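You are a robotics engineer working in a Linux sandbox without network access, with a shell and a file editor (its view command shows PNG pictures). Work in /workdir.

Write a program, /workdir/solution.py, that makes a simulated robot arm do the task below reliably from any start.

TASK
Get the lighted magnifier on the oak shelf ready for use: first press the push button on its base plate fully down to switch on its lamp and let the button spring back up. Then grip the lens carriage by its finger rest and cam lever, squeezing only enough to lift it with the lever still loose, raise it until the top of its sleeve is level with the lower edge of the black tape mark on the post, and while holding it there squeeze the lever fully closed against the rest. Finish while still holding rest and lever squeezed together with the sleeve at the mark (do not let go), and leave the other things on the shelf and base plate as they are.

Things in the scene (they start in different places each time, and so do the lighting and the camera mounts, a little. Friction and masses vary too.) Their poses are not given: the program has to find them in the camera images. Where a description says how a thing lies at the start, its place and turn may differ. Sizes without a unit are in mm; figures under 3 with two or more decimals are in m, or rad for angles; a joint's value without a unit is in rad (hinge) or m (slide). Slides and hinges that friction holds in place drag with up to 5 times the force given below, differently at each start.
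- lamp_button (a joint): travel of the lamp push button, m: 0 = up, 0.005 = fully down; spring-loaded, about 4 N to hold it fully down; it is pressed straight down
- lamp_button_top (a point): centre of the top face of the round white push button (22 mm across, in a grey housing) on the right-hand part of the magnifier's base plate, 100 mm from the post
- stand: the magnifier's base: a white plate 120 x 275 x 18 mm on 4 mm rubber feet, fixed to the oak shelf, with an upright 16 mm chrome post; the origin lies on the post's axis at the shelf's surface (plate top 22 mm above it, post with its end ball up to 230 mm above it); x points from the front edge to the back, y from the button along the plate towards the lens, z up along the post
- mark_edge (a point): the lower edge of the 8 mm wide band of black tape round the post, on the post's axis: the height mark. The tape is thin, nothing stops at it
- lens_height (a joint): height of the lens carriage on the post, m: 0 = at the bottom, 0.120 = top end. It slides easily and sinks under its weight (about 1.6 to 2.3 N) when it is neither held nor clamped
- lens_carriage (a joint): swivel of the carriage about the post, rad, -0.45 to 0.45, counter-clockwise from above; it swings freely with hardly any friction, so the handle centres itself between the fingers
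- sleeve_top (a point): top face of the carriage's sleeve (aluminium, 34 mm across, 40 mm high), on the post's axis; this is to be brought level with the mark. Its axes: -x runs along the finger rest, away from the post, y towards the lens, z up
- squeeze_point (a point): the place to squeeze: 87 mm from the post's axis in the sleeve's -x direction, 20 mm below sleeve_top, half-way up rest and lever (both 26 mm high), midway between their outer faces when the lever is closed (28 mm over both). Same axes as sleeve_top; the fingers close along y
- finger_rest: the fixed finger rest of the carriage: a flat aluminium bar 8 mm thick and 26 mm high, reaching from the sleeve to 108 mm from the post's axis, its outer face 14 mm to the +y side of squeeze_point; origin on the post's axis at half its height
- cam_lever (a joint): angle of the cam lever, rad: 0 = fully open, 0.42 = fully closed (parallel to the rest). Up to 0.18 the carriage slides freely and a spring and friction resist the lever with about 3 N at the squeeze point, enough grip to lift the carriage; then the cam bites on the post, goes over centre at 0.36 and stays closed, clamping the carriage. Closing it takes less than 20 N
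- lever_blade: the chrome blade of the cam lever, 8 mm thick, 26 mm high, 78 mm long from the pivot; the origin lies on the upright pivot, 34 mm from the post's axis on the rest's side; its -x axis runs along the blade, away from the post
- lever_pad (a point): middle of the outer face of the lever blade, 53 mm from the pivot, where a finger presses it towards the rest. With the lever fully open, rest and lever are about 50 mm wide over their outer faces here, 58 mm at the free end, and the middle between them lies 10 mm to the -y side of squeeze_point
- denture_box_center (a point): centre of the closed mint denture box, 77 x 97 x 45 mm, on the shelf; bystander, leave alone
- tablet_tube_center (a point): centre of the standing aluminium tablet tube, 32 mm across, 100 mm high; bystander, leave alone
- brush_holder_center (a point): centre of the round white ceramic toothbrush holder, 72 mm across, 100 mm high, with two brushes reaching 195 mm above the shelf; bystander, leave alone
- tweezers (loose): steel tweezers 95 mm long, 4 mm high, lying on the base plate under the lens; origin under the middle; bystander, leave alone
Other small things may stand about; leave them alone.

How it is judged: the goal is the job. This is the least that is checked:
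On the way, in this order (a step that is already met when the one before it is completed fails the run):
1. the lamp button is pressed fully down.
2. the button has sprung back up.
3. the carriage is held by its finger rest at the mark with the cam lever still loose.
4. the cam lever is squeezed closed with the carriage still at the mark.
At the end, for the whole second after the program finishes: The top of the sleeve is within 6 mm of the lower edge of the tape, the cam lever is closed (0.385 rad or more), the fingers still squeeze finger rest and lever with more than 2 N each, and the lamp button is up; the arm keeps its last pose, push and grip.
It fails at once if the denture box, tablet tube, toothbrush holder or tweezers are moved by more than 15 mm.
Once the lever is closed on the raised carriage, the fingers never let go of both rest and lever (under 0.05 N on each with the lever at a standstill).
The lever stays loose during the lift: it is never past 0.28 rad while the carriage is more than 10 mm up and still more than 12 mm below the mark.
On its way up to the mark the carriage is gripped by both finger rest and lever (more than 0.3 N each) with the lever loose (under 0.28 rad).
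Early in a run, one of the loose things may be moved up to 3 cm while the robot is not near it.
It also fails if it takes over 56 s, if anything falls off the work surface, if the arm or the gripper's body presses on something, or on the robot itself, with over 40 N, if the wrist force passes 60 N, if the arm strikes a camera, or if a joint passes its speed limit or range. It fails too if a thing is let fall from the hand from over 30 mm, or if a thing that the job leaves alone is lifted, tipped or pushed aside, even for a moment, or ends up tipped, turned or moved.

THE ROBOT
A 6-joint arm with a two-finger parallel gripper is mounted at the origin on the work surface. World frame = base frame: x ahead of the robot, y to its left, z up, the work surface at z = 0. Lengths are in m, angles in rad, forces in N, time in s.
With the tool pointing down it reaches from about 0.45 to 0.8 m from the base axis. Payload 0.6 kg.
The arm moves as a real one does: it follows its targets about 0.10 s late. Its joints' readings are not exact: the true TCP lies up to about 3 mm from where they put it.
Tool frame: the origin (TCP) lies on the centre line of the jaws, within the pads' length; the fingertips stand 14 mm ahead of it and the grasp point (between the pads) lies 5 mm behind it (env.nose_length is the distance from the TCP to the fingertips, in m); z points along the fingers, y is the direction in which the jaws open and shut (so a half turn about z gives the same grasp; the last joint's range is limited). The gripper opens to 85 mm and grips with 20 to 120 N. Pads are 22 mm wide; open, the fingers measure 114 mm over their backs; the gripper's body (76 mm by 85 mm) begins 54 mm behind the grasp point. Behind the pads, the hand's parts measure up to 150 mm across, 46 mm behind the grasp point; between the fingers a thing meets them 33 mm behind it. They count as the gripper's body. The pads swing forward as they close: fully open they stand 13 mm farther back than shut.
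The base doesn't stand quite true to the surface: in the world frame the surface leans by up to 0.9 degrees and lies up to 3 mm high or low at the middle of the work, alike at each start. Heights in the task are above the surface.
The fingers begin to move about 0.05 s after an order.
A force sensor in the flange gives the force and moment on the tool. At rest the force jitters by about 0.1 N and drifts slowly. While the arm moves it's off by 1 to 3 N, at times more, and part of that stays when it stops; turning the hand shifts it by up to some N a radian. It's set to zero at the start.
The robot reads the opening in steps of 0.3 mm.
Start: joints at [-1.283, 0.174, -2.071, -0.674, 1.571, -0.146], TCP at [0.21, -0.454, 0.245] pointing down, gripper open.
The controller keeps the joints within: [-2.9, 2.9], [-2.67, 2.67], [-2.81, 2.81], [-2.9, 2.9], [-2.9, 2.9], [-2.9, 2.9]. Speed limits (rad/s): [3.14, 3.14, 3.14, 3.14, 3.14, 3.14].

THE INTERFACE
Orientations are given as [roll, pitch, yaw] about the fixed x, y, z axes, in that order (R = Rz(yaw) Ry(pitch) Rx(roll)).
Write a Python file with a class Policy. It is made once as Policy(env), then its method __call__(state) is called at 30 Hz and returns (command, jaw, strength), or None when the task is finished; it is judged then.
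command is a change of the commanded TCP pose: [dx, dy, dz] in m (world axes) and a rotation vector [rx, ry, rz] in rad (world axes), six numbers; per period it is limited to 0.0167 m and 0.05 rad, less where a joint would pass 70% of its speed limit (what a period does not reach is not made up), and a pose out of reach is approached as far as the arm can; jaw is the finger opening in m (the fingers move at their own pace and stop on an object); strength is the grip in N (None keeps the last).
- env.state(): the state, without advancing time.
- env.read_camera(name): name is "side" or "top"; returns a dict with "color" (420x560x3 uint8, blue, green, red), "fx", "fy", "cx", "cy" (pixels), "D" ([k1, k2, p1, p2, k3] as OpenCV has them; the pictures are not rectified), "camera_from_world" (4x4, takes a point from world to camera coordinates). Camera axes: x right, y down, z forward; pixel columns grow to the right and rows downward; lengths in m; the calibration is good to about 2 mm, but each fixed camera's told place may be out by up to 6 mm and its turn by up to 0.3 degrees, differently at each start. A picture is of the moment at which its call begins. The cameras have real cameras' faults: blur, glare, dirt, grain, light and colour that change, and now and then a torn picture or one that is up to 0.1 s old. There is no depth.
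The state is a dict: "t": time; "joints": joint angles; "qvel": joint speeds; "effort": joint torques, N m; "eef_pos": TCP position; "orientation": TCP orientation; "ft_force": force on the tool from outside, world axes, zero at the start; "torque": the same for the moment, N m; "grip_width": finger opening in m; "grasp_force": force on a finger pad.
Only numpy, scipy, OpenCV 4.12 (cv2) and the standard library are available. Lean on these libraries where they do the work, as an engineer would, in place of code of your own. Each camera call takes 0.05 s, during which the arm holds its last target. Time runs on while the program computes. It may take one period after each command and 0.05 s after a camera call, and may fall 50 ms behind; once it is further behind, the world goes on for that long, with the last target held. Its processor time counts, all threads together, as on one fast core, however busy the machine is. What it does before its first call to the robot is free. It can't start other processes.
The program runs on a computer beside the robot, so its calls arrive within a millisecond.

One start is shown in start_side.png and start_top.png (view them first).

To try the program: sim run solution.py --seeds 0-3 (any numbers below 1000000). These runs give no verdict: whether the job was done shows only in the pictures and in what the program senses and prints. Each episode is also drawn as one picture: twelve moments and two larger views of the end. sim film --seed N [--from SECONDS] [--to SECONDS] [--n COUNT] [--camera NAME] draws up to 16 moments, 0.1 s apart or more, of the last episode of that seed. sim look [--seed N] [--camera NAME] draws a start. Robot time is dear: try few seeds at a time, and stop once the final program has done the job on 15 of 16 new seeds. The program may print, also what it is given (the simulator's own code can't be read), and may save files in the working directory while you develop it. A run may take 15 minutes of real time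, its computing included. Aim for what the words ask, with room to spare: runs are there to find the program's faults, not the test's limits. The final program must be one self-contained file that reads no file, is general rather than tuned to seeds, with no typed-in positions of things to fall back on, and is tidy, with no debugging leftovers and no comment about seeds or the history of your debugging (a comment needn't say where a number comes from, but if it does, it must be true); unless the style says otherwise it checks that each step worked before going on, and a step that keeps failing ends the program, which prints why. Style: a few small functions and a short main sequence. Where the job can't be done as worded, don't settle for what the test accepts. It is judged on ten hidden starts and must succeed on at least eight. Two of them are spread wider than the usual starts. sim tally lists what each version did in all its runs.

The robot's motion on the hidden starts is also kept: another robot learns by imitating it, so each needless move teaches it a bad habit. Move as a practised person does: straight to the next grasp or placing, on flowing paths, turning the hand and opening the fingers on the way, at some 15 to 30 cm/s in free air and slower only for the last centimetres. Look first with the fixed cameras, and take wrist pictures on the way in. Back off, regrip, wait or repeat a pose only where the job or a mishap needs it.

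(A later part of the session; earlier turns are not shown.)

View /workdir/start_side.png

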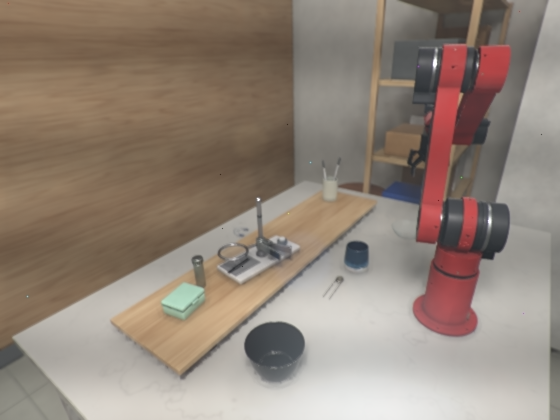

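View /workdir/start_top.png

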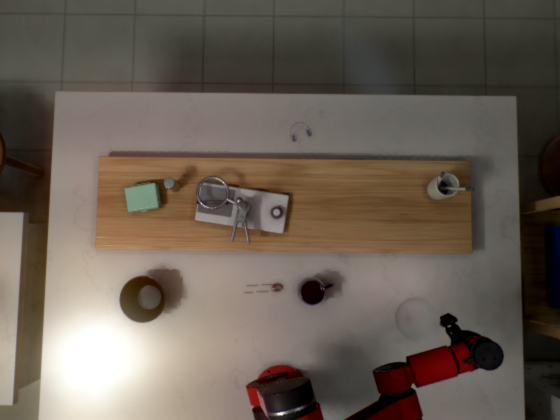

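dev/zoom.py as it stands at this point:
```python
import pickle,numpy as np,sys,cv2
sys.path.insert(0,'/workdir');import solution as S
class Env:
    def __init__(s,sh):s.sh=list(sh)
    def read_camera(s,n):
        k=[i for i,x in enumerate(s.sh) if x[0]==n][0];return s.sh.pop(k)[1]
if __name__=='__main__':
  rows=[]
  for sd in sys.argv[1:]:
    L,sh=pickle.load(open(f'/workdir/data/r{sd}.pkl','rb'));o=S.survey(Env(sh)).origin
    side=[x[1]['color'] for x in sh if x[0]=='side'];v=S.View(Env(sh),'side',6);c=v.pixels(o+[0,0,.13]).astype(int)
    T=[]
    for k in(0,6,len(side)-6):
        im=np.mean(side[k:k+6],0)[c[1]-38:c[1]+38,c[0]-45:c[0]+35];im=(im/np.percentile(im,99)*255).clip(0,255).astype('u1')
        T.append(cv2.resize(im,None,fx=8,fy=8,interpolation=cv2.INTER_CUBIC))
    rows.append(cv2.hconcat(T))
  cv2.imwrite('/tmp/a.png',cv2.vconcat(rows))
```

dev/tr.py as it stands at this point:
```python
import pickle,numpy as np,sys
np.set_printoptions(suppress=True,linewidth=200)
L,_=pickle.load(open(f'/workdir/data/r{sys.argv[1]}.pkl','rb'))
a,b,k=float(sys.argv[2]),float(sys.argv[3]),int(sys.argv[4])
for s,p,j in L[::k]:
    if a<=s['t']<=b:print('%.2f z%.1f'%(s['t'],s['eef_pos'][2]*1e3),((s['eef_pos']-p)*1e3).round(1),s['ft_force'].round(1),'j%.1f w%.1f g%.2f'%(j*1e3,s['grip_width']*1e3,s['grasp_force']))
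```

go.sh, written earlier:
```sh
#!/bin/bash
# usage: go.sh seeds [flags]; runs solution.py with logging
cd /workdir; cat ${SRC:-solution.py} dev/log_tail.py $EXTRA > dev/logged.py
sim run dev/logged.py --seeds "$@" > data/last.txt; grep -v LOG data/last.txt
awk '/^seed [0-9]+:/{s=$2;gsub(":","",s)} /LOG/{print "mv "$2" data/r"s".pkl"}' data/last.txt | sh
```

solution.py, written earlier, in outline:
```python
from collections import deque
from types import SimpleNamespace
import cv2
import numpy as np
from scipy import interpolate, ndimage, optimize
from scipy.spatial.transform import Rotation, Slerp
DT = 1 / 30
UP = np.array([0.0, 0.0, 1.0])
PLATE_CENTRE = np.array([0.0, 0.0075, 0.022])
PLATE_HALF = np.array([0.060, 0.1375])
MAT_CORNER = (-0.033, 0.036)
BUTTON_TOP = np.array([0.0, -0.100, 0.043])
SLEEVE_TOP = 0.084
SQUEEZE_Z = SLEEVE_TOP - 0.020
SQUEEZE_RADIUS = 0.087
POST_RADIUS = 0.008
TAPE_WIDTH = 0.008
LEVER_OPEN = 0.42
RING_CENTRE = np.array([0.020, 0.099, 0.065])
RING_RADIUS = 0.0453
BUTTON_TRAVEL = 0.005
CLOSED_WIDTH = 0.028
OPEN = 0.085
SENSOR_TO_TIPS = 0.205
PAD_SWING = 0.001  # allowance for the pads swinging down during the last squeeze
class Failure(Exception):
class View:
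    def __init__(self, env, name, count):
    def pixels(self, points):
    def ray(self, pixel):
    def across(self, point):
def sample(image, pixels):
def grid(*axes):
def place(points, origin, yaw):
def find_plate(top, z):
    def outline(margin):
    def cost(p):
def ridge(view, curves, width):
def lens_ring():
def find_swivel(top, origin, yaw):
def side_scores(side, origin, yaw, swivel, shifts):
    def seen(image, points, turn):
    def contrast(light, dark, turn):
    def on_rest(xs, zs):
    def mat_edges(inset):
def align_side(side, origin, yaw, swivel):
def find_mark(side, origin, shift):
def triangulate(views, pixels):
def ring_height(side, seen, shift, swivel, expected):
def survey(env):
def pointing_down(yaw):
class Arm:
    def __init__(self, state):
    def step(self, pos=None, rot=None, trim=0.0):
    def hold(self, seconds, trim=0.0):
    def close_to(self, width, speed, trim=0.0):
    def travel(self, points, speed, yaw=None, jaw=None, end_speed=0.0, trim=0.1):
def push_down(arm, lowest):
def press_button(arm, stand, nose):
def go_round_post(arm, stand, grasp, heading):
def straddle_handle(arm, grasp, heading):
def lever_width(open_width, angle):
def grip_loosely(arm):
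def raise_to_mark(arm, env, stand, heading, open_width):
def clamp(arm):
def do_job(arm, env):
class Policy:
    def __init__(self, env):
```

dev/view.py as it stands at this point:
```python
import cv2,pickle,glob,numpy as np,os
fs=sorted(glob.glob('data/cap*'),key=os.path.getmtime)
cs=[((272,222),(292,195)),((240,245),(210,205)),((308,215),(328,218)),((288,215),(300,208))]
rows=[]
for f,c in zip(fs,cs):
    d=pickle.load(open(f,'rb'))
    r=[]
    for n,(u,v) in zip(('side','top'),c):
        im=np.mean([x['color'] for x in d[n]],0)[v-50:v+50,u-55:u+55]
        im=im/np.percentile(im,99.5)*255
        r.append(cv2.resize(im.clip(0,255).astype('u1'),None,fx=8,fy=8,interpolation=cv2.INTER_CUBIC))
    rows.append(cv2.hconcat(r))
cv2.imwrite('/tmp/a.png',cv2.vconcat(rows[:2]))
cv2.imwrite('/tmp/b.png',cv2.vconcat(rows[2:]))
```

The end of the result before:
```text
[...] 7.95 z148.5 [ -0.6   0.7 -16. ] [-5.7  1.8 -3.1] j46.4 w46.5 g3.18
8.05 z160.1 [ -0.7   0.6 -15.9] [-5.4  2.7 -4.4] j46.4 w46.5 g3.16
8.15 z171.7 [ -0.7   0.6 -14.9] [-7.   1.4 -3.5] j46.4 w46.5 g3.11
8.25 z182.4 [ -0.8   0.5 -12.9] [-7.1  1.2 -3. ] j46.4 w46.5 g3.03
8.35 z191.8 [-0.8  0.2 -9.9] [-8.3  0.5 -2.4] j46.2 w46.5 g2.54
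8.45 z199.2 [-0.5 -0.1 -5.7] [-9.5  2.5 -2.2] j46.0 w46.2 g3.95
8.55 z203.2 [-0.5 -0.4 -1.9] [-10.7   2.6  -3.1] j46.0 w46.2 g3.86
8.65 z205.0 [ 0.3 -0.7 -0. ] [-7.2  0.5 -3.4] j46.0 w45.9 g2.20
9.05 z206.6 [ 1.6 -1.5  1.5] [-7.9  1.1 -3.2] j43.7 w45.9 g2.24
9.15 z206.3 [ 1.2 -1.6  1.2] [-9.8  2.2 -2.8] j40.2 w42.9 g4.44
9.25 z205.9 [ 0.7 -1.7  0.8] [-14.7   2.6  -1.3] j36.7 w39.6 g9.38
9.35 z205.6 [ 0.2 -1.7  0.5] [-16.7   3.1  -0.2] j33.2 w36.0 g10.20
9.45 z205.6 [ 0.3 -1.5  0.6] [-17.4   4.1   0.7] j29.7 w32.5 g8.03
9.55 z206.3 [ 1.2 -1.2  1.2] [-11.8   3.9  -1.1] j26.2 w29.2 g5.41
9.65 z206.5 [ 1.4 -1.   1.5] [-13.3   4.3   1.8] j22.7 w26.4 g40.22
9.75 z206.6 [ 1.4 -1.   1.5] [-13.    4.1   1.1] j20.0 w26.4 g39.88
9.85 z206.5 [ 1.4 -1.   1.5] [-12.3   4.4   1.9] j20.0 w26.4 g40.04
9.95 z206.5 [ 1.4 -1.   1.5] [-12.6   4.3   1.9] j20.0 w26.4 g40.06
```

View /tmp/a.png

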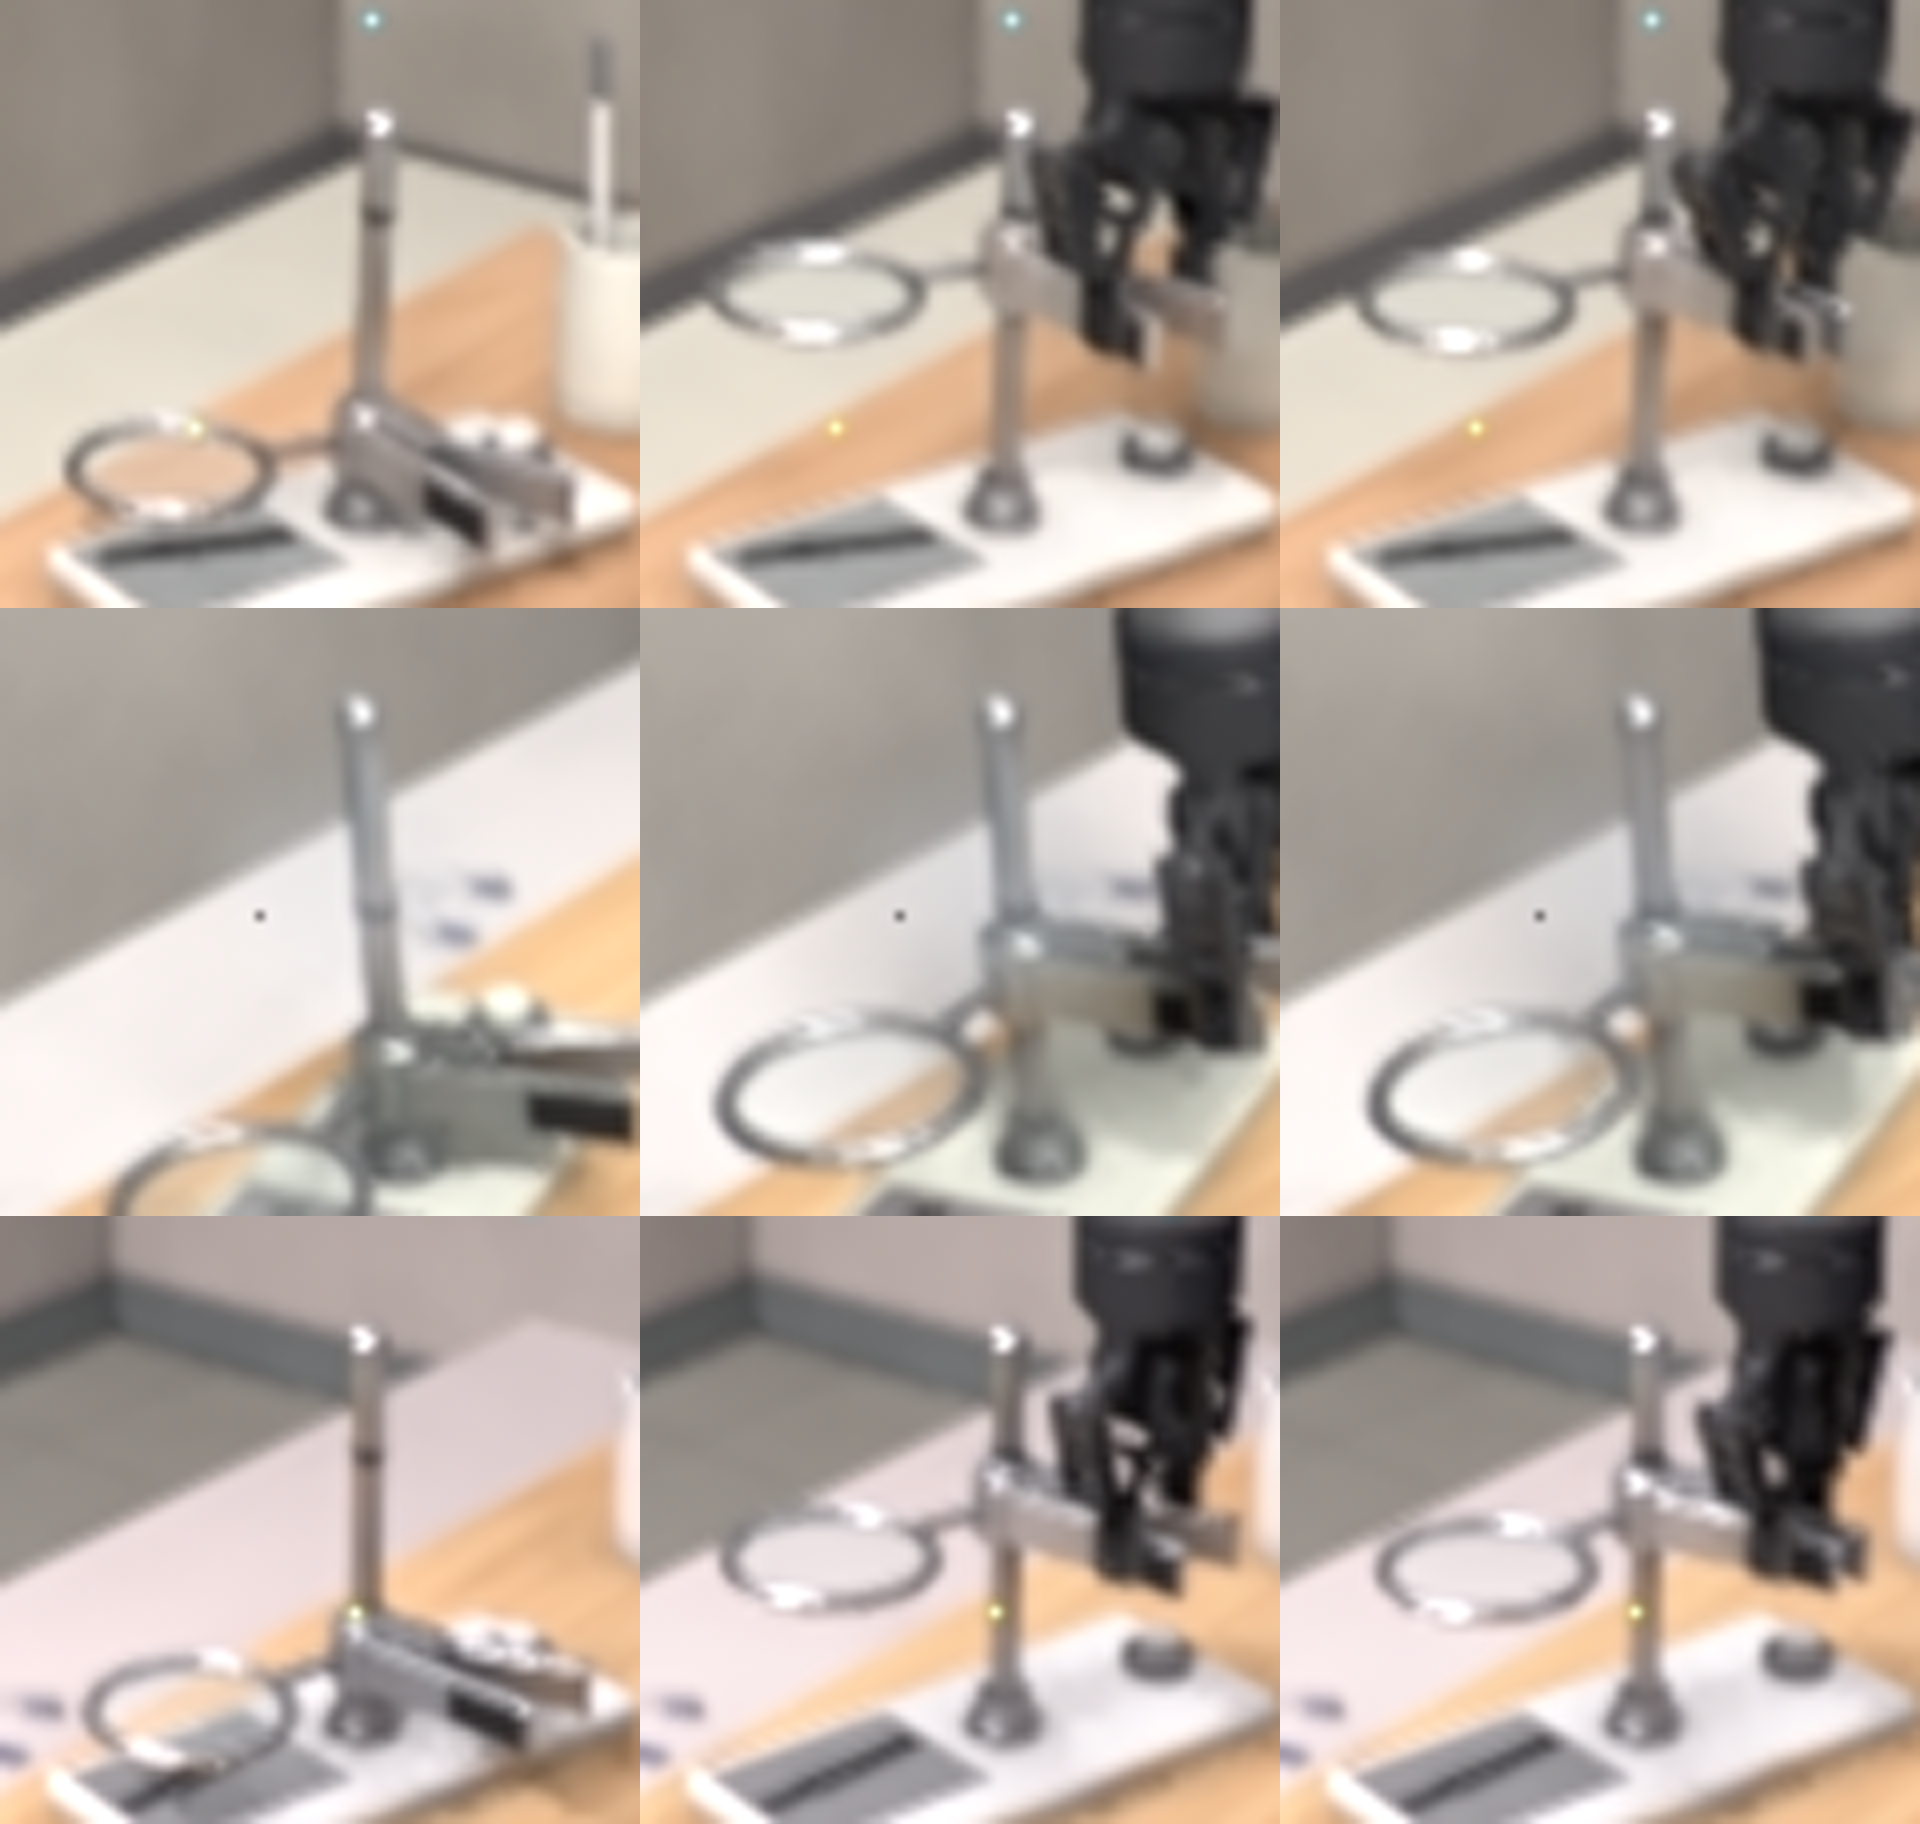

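```bash
cd /workdir/dev; cat > knob.py <<'E'
import io,contextlib
from zoom import *
from solution import *
def knob(side,st,sw,h0):
    # bright spot on the sleeve's upper rim, near the root of the rest
    g=np.exp(side.grey);g=cv2.GaussianBlur(g,(0,0),.7)-cv2.GaussianBlur(g,(0,0),1.8)
    P=place([-.008,.012,.081+h0],st.seen,sw);c=side.pixels(P)+st.shift
    d=np.arange(-2.5,2.5,.05);G=grid(d,d).reshape(len(d),len(d),2);v=sample(g,c+G);o=G.reshape(-1,2)[v.argmax()]
    k=np.diff(side.pixels(P+np.array([[0,0,0],[0,0,.001]]))[:,1])[0]
    return h0*1e3+o[1]/k,o[0],v.max()
for sd in sys.argv[1:]:
    L,sh=pickle.load(open(f'/workdir/data/r{sd}.pkl','rb'))
    with contextlib.redirect_stdout(io.StringIO()):
        st=survey(Env(sh));e=Env(sh);n=sum(x[0]=='side' for x in sh)//6;V=[View(e,'side',6) for _ in range(n)]
        sws=[st.swivel]+[st.swivel+.04]*(n-2)+[st.swivel+.115];hs=[0]+[st.lift]*(n-1)
        K=np.array([knob(v,st,a,h) for v,a,h in zip(V,sws,hs)]);R=np.array([ring_height(v,st.seen,st.shift,a,h) for v,a,h in zip(V,sws,hs)])*1e3
    z=np.array([x[0]['eef_pos'][2] for x in L]);w=np.array([x[0]['grip_width'] for x in L]);i=np.where(w>.065)[0][-1]
    print(sd,'lift %.1f'%(st.lift*1e3),'hand end %.1f'%((z[-1]-z[i+10]-st.lift)*1e3),'knob',(K[1:,0]-K[0,0]-st.lift*1e3).round(1),K[:,1].round(1),'ring',(R[1:]-R[0]-st.lift*1e3).round(1),'zero',R[0].round(1))
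E
python3 knob.py 3 0 1 2 26;  python3 tr.py 26 7.5 11 3
```

```text
3 lift 57.0 hand end -0.1 knob [-3.3  5.1  5.1] [ 2.4  1.9 -2.  -2.3] ring [-5.5 -6.5 -6.5] zero 2.0
0 lift 92.0 hand end 2.2 knob [-1.8 -5.1] [1.  1.  0.9] ring [-1.5 -3. ] zero 1.5
1 lift 50.0 hand end 4.6 knob [-2.2  0.7  1.1] [ 0.6  0.1  0.2 -0.2] ring [-4.   1.  -1.5] zero 1.0
2 lift 80.0 hand end 1.1 knob [-3.1 -3.9] [-0.8 -0.8 -1.2] ring [-3.  -4.5] zero 1.5
26 lift 58.0 hand end 5.6 knob [-7.4 -6.8 -3.1] [1.  0.1 1.5 0.4] ring [-4.   1.5 -1. ] zero 1.5
7.55 z112.3 [-0.3  0.2  0.1] [-3.8 -0.3  3.5] j48.3 w48.7 g3.16
7.65 z112.3 [-0.3  0.2 -1.3] [-3.2  0.6  3.3] j48.2 w48.4 g2.70
7.75 z112.7 [-0.   0.4 -7.3] [ 1.3 -0.4  0.7] j47.8 w48.4 g2.27
7.85 z116.5 [ -0.7   1.3 -13.4] [ 3.8  1.7 -4.1] j47.4 w47.9 g1.95
7.95 z125.6 [ -0.8   1.3 -16. ] [ 1.5  0.6 -6. ] j47.0 w47.6 g2.50
8.05 z136.9 [ -0.9   1.2 -16.5] [ 0.5  1.2 -3.2] j46.7 w47.0 g2.82
8.15 z148.7 [ -1.    1.1 -14.7] [-0.8  1.5 -3.7] j46.7 w46.8 g2.90
8.25 z159.3 [ -1.    0.9 -10.5] [-2.9  2.  -2.3] j46.6 w46.8 g2.75
8.35 z167.2 [-0.7  0.2 -4. ] [-4.1  1.8 -2.4] j46.3 w46.8 g2.70
8.45 z170.4 [-0.5 -0.5 -0.8] [-6.2  1.4 -2.1] j46.3 w46.5 g3.29
8.55 z170.6 [-0.5 -0.6 -0.7] [-4.5  1.7 -2.5] j46.3 w46.5 g3.22
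8.95 z172.5 [ 1.3 -1.  -0.1] [-2.3  2.1 -3.1] j45.9 w46.5 g1.59
9.05 z173.6 [ 1.4 -1.  -1. ] [-2.6  1.2 -2.4] j45.8 w45.9 g3.12
9.15 z175.5 [ 1.3 -1.  -0.8] [-2.1  1.4 -2.6] j45.8 w45.9 g3.03
9.25 z177.3 [ 1.3 -0.9  0.6] [-0.8  1.  -2.5] j45.8 w45.9 g2.88
9.35 z178.0 [ 1.2 -0.8  1.3] [ 0.7  0.1 -2.3] j45.8 w45.9 g2.63
9.45 z177.9 [ 1.2 -0.8  1.2] [ 2.  -0.3 -2.3] j44.6 w45.9 g2.43
9.85 z177.0 [0.3 0.1 0.3] [ 3.5 -0.1 -2.5] j41.1 w44.0 g2.72
9.95 z176.6 [-0.3 -0.  -0. ] [ 1.4  0.1 -1.1] j37.6 w40.4 g5.53
10.05 z176.3 [-0.8 -0.1 -0.4] [-0.7  0.7  0.4] j34.1 w37.1 g7.48
10.15 z176.1 [-1.2 -0.2 -0.6] [-2.8  0.8  2.4] j30.6 w33.6 g6.39
10.25 z176.1 [-1.3 -0.5 -0.6] [-2.7 -1.4  0.5] j27.1 w30.0 g3.36
10.35 z176.2 [-1.3 -1.  -0.5] [-1.3 -1.8  0.7] j23.6 w27.0 g36.27
10.45 z176.1 [-1.3 -1.  -0.5] [-1.7 -1.5  1.1] j20.1 w27.0 g38.20
10.55 z176.1 [-1.3 -1.  -0.6] [-1.3 -1.5  1.4] j20.0 w27.0 g38.30
10.65 z176.0 [-1.3 -1.  -0.6] [-1.  -1.   1.5] j20.0 w27.0 g38.34
```

```bash
cd /workdir; cat > dev/step_tail.py <<'E'

def raise_to_mark(arm, env, stand, heading, open_width):
    arm.jaw = lever_width(open_width, 0.16)
    yield from arm.travel([arm.pos + (stand.lift - 0.006) * UP], 0.12)
    for k in range(10):
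        yield from arm.hold(0.3, 0.1)
        View(env, 'side', 6)
        yield from arm.travel([arm.pos + 0.003 * UP], 0.1)
E
EXTRA=dev/step_tail.py dev/go.sh 12-12 | head -3;  EXTRA=dev/step_tail.py dev/go.sh 16-16 | head -3; cd dev; cat > stepv.py <<'E'
import io,contextlib
from zoom import *
from solution import *
rows=[]
for sd in sys.argv[1:]:
    L,sh=pickle.load(open(f'/workdir/data/r{sd}.pkl','rb'))
    with contextlib.redirect_stdout(io.StringIO()):
        st=survey(Env(sh));e=Env(sh);V=[View(e,'side',6) for _ in range(11)]
        R=[(ring_height(v,st.seen,st.shift,st.swivel+.04,st.lift+.01)-st.ring_zero-st.lift)*1e3 for v in V]
    T=[];u=V[0].across(st.seen);f=np.cross(u,UP)
    zs=SLEEVE_TOP+st.lift+np.arange(.04,-.05,-.0002);xs=np.arange(-.018,.018,.0002)
    for v,r in zip(V,R):
        im=np.exp(sample(v.colour,v.pixels(st.seen+.008*f+zs[:,None,None]*UP+xs[:,None]*u)+st.shift))
        im=(im/im[20:60,80:100].mean()*100).clip(0,255).astype('u1');p=im[:,75:105].mean((1,2));print('%.1f'%r,p[[140,160,180,200,220]].round())
        for y in(160,200):im[y,:30]=im[y,-30:]=(0,0,255)
        cv2.putText(im,'%.1f'%r,(5,20),0,.6,(0,0,255),2);T.append(im)
    rows.append(cv2.hconcat(T))
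cv2.imwrite('/tmp/a.png',cv2.vconcat(rows))
E
python3 stepv.py 12 16
```

View /tmp/a.png

```text
seed 12: ran (22.85 s, 0.05 s of it while the program computed)
  peaks (forces smoothed over 0.04 s; joint_speed as a share of its limit): {'wrist_N': 14.69, 'joint_speed': 0.37}
  printed:
seed 16: ran (22.24 s, 0.07 s of it while the program computed)
  peaks (forces smoothed over 0.04 s; joint_speed as a share of its limit): {'wrist_N': 17.7, 'joint_speed': 0.38}
  printed:
-87.5 [93. 70. 53. 72. 93.]
-10.0 [105.  79.  61.  83. 105.]
-9.5 [101.  77.  58.  78.  98.]
-7.5 [103.  78.  60.  80. 106.]
-7.5 [104.  79.  59.  79. 108.]
-12.5 [102.  77.  60.  83. 105.]
-11.0 [104.  79.  61.  84. 106.]
-86.5 [100.  76.  60.  82. 104.]
-86.5 [101.  75.  58.  82. 105.]
-86.5 [101.  76.  59.  82. 106.]
-86.5 [ 98.  74.  57.  79. 102.]
-86.0 [110.  92.  75.  93. 120.]
-9.5 [109.  91.  68.  73.  98.]
-8.0 [113.  95.  72.  83. 103.]
-5.5 [114.  95.  69.  76. 110.]
-2.0 [114.  93.  70. 103. 138.]
-0.5 [108.  86.  86. 104. 122.]
2.0 [104.  94.  85. 110. 132.]
4.0 [104. 102. 120. 138. 134.]
7.5 [111. 126. 132. 130. 124.]
10.0 [119. 127. 128. 125. 122.]
9.5 [114. 125. 126. 123. 118.]
```

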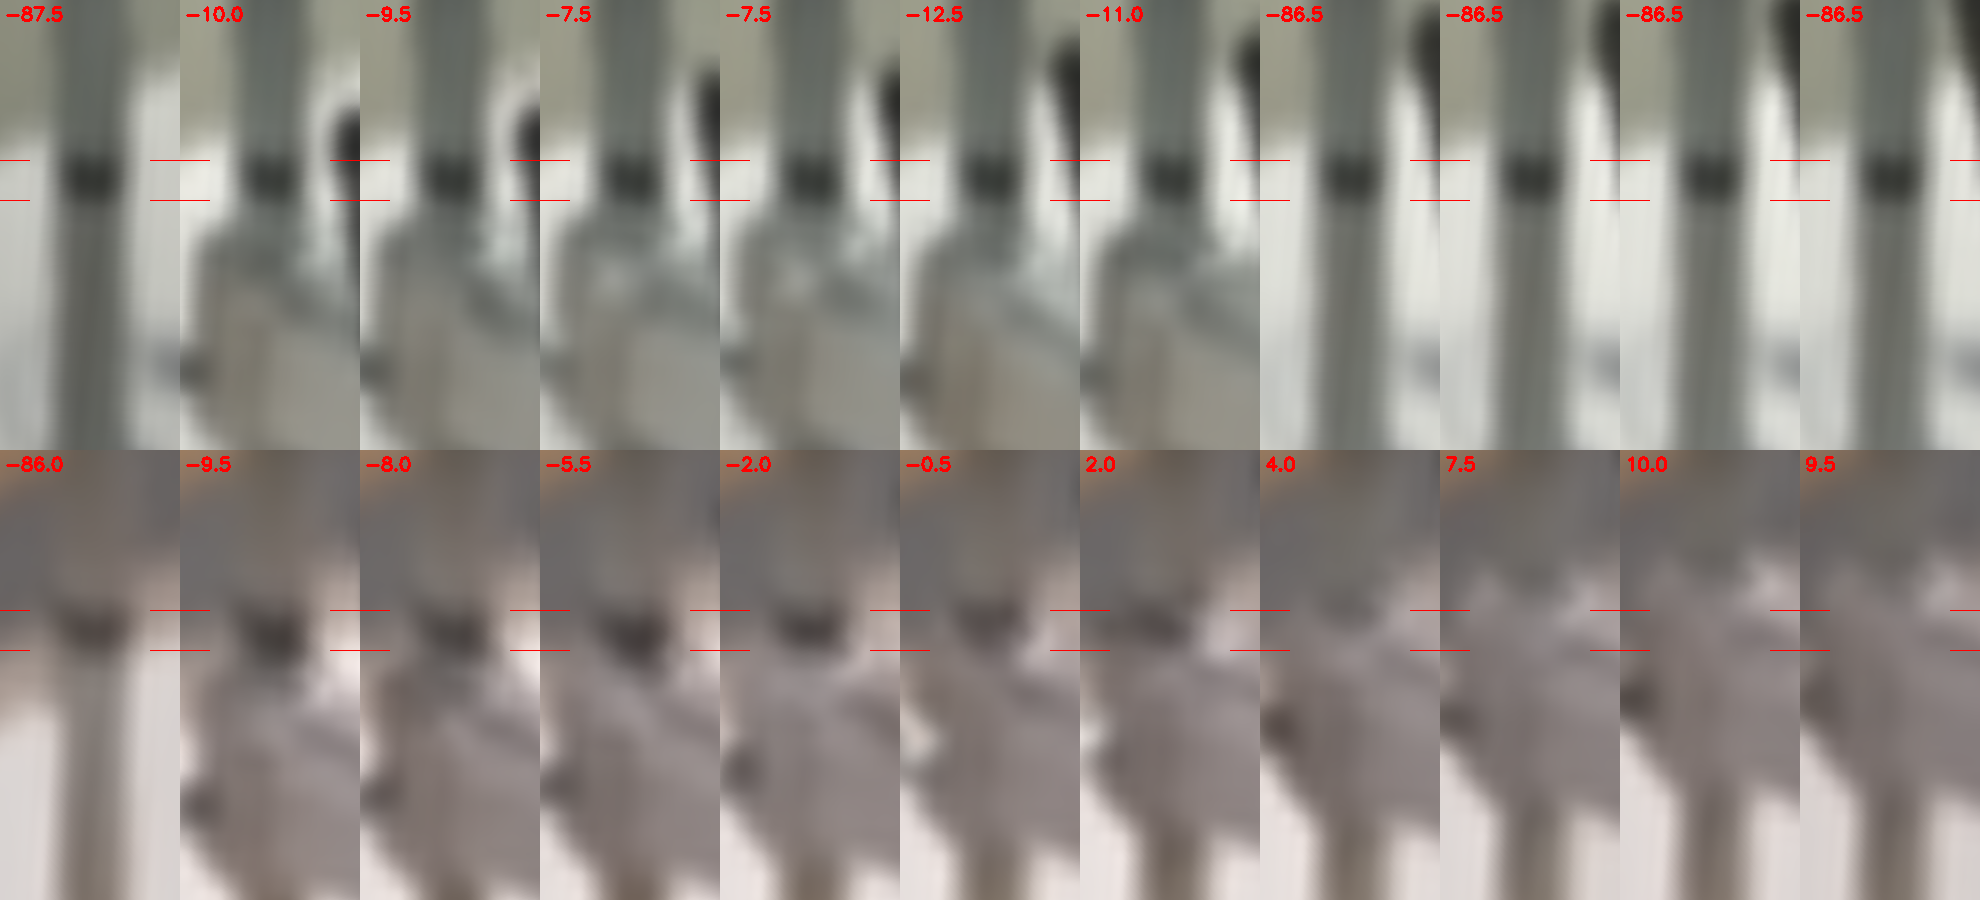

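```bash
cd /workdir; python3 dev/tr.py 12 7.0 17.5 4;  python3 dev/tr.py 16 7.2 17.5 12
```

```text
7.08 z173.8 [ -5.5 -12.5   4.4] [ 1.  -0.5  0.3] j85.0 w85.0 g0.00
7.22 z169.0 [ -5.4 -10.4   5.8] [-1.1 -0.2  1.6] j85.0 w85.0 g0.00
7.35 z162.7 [-4.7 -7.8  7. ] [ 0.8 -1.   1.2] j85.0 w85.0 g0.00
7.48 z155.3 [-3.1 -4.9  8. ] [ 0.2 -0.6  0.6] j85.0 w85.0 g0.00
7.62 z147.0 [-1.3 -2.   7.7] [-0.3 -0.4  1.8] j85.0 w85.0 g0.00
7.75 z139.5 [ 0.1 -0.5  6.9] [-0.4 -0.4  0.1] j85.0 w85.0 g0.00
7.88 z133.5 [ 0.7 -0.1  7.5] [ 1.1 -0.7  0.4] j85.0 w85.0 g0.00
8.02 z126.1 [ 0.  -0.   6.9] [ 0.4 -1.2  0. ] j85.0 w85.0 g0.00
8.15 z119.2 [-0.1  0.   6.6] [-0.8 -0.8  0.3] j85.0 w85.0 g0.00
8.28 z112.8 [-0.7 -0.1  0.2] [ 0.  -1.3 -0.2] j75.7 w81.4 g0.00
8.42 z113.0 [-0.   0.1  0.4] [ 0.4 -0.8  0.8] j66.3 w72.0 g0.00
8.55 z112.8 [-0.1  0.1  0.3] [ 0.  -0.2  0.1] j63.2 w65.5 g0.00
8.68 z112.9 [ 0.  -0.3  0.3] [-0.  -1.8  0.4] j59.5 w61.6 g0.39
8.82 z112.9 [-0.  -0.2  0.3] [ 0.  -1.3  0.9] j55.7 w58.0 g0.41
8.95 z112.9 [-0.  -0.2  0.3] [-0.4 -1.8  0.6] j52.0 w54.2 g0.41
9.08 z112.9 [-0.3  0.7  0.3] [-1.8  0.1  2.7] j48.3 w50.6 g3.52
9.22 z112.8 [-0.6  1.1  0.2] [-4.3 -0.2  4.3] j45.8 w46.8 g3.71
9.35 z112.7 [-0.7  1.2 -0.8] [-4.3 -0.2  4.7] j44.0 w45.9 g3.62
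9.48 z113.2 [-0.7  1.1 -7.3] [-2.2  0.3  2.9] j44.0 w44.0 g3.52
9.62 z119.7 [ -0.8   0.1 -12.8] [ 1.6  1.3 -3.1] j44.0 w44.0 g3.15
9.75 z132.5 [ -0.7  -0.3 -14.9] [-1.3  0.9 -2.8] j44.0 w44.0 g2.55
9.88 z147.4 [ -0.7  -0.5 -15.7] [-3.5 -0.6 -3.1] j44.0 w44.0 g2.26
10.02 z163.5 [  0.1  -0.6 -13.9] [-2.2 -0.3 -2.2] j44.0 w44.0 g1.74
10.15 z177.8 [  0.3  -0.5 -10.6] [-1.9  0.6 -2.7] j44.0 w44.0 g1.70
10.28 z188.5 [ 0.5 -0.5 -5.3] [-1.5  0.2 -4.3] j44.0 w44.0 g1.66
10.42 z194.2 [ 1.2 -0.4  0.1] [-0.8 -0.9 -1.8] j44.0 w44.0 g1.39
10.55 z194.4 [ 1.1 -0.4  0.3] [ 1.9 -0.6 -2.2] j44.0 w44.0 g1.53
10.98 z194.8 [0.9 0.1 0.5] [ 3.6 -1.9 -2.2] j44.0 w44.0 g2.13
11.12 z194.9 [ 0.5  0.3 -0.7] [ 4.5 -1.3 -2.1] j44.0 w44.0 g2.13
11.25 z195.4 [-0.3  0.3 -1.4] [ 3.8 -2.  -2.8] j44.0 w44.0 g2.18
11.38 z196.1 [-0.8  0.2 -1. ] [ 3.8 -1.  -2.7] j44.0 w44.0 g2.27
11.52 z196.3 [-0.8  0.3 -0.7] [ 3.2 -1.5 -1.7] j44.0 w44.0 g2.18
11.65 z196.4 [-0.8  0.3 -0.8] [ 1.5 -1.8 -2.2] j44.0 w44.0 g2.06
12.08 z196.6 [-0.6  0.2 -1.6] [-1.8 -1.6 -3.4] j44.0 w44.0 g1.54
12.22 z199.4 [ 1.1  0.2 -0.2] [-0.3 -1.5 -2.9] j44.0 w44.0 g1.29
12.35 z200.7 [1.1 0.1 0.6] [ 1.1 -0.1 -2.8] j44.0 w44.0 g1.45
12.48 z201.0 [ 1.  -0.1  0.9] [ 2.6  0.4 -2.7] j44.0 w44.0 g1.70
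12.62 z200.9 [ 0.9 -0.1  0.9] [ 3.2  0.7 -2.6] j44.0 w44.0 g1.95
13.05 z200.7 [ 0.7 -0.3 -0.1] [ 5.9  1.2 -2. ] j44.0 w44.0 g2.78
13.18 z200.8 [ 0.1 -0.4 -1.5] [ 5.8  1.3 -2.4] j44.0 w44.0 g2.84
13.32 z201.4 [-0.7 -0.5 -1.7] [ 5.3  1.7 -3. ] j44.0 w44.0 g2.83
13.45 z202.1 [-0.7 -0.5 -1. ] [ 4.6  1.2 -2.5] j44.0 w44.0 g2.75
13.58 z202.2 [-0.7 -0.5 -0.9] [ 3.8  0.7 -2.8] j44.0 w44.0 g2.69
14.02 z202.4 [-0.8  0.1 -1.1] [ 1.6 -1.7 -2. ] j44.0 w44.0 g2.39
14.15 z203.0 [-0.7  0.2 -2. ] [ 0.4 -1.9 -2.3] j44.0 w44.0 g2.32
14.28 z204.5 [-0.6  0.5 -1.5] [-1.2 -2.4 -2. ] j44.0 w44.0 g1.88
14.42 z207.3 [0.9 0.9 1.2] [ 0.  -2.  -1.3] j44.0 w44.0 g0.83
14.55 z207.1 [0.7 0.8 1. ] [ 1.2 -1.4 -3. ] j44.0 w44.0 g1.21
14.98 z206.7 [ 0.5 -0.1  0.4] [ 2.9  0.4 -1.8] j44.0 w44.0 g1.84
15.12 z206.6 [ 0.4 -0.4 -1. ] [ 4.5  0.4 -2. ] j44.0 w44.0 g2.15
15.25 z206.6 [-0.2 -0.6 -2.3] [ 5.2  0.  -2.9] j44.0 w44.0 g2.82
15.38 z207.6 [-0.5 -0.6 -1.5] [ 5.   0.3 -2.9] j44.0 w44.0 g2.78
15.52 z208.1 [-0.5 -0.6 -0.9] [ 4.4  0.5 -2.8] j44.0 w44.0 g2.74
15.65 z208.6 [-0.4 -0.5 -0.6] [ 3.5  0.5 -2.1] j44.0 w44.0 g2.61
16.08 z209.2 [-0.4  0.1 -1. ] [-0.2 -1.3 -2.2] j44.0 w44.0 g2.38
16.22 z210.2 [-0.4  0.3 -1.4] [-1.  -2.3 -1.9] j44.0 w44.0 g2.23
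16.35 z211.9 [-0.1  0.7 -0.2] [-0.4 -1.7 -2.1] j44.0 w44.0 g1.45
16.48 z214.1 [1.4 1.1 2. ] [ 0.1  0.3 -0.2] j44.0 w44.0 g0.00
16.62 z213.5 [0.9 0.8 1.4] [ 0.  -0.7 -0.5] j44.0 w44.0 g0.00
17.05 z212.0 [-0.1 -0.4 -0.9] [ 0.5 -1.1  0.2] j44.0 w44.0 g0.00
17.18 z211.4 [-0.7 -0.5 -2.9] [ 0.4 -0.2 -0.7] j44.0 w44.0 g0.00
17.32 z212.7 [-0.7 -0.5 -2.4] [-0.4 -0.1 -0.6] j44.0 w44.0 g0.00
17.45 z215.2 [ 0.3 -0.3  0.2] [-0.3 -0.6  0.2] j44.0 w44.0 g0.00
7.38 z129.8 [ 0.2 -0.4  7. ] [2.7 0.6 0.3] j85.0 w85.0 g0.00
7.78 z112.3 [-0.8  0.2 -0.4] [ 2.5  1.3 -0.4] j71.0 w76.7 g0.00
8.18 z113.1 [0.  0.9 0.4] [1.9 2.9 0.5] j57.6 w59.7 g0.74
8.57 z112.9 [-0.4  0.7  0.2] [-3.5  2.8  3.8] j47.2 w48.7 g3.78
8.97 z117.8 [ -0.5   0.5 -12.2] [ 4.7  2.7 -4.1] j45.2 w45.4 g3.09
9.38 z160.4 [ -0.7   0.2 -15. ] [-0.   4.5 -3.6] j45.2 w45.4 g3.08
9.78 z193.0 [ 1.2 -0.7  0.3] [-0.8  3.  -1.4] j45.2 w45.1 g2.11
10.47 z194.0 [ 1.1 -0.5 -0.2] [ 4.9  2.9 -2.4] j45.2 w45.1 g2.18
10.88 z195.4 [-0.4  0.1 -0.4] [ 5.9  1.2 -0.8] j45.2 w45.1 g1.74
11.57 z196.1 [-0.5  0.4 -2.2] [ 4.8  0.8 -1.8] j45.2 w45.1 g1.69
11.97 z198.4 [-0.3  0.4 -0.3] [ 1.   0.4 -2.8] j45.2 w45.1 g1.29
12.68 z201.4 [ 0.4 -0.1 -0.3] [ 0.5  2.1 -2.8] j45.2 w45.1 g1.64
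13.38 z202.1 [ 0.3 -0.2 -0.1] [ 2.7  2.9 -2.2] j45.2 w45.1 g2.12
13.78 z204.8 [ 0.2 -0.3  0.1] [ 6.6  2.8 -2.4] j45.2 w45.1 g2.44
14.47 z205.1 [ 0.1 -0.3 -1.1] [ 8.2  2.7 -2.5] j45.2 w45.1 g2.62
14.88 z207.8 [ 0.1 -0.3  0. ] [ 7.9  2.6 -1.8] j45.2 w45.1 g2.72
15.57 z208.6 [-0.3 -0.2 -1.6] [ 7.6  2.3 -2.4] j45.2 w45.1 g2.60
15.97 z210.3 [-0.4  0.3 -0.4] [ 6.   0.7 -1.6] j45.2 w45.1 g1.80
16.68 z212.4 [-0.5  1.  -1.3] [ 2.6  0.1 -2.2] j45.2 w45.1 g1.64
17.38 z213.9 [ 0.2 -0.3 -0.3] [-1.5  3.4 -1.8] j45.2 w45.1 g2.07
```

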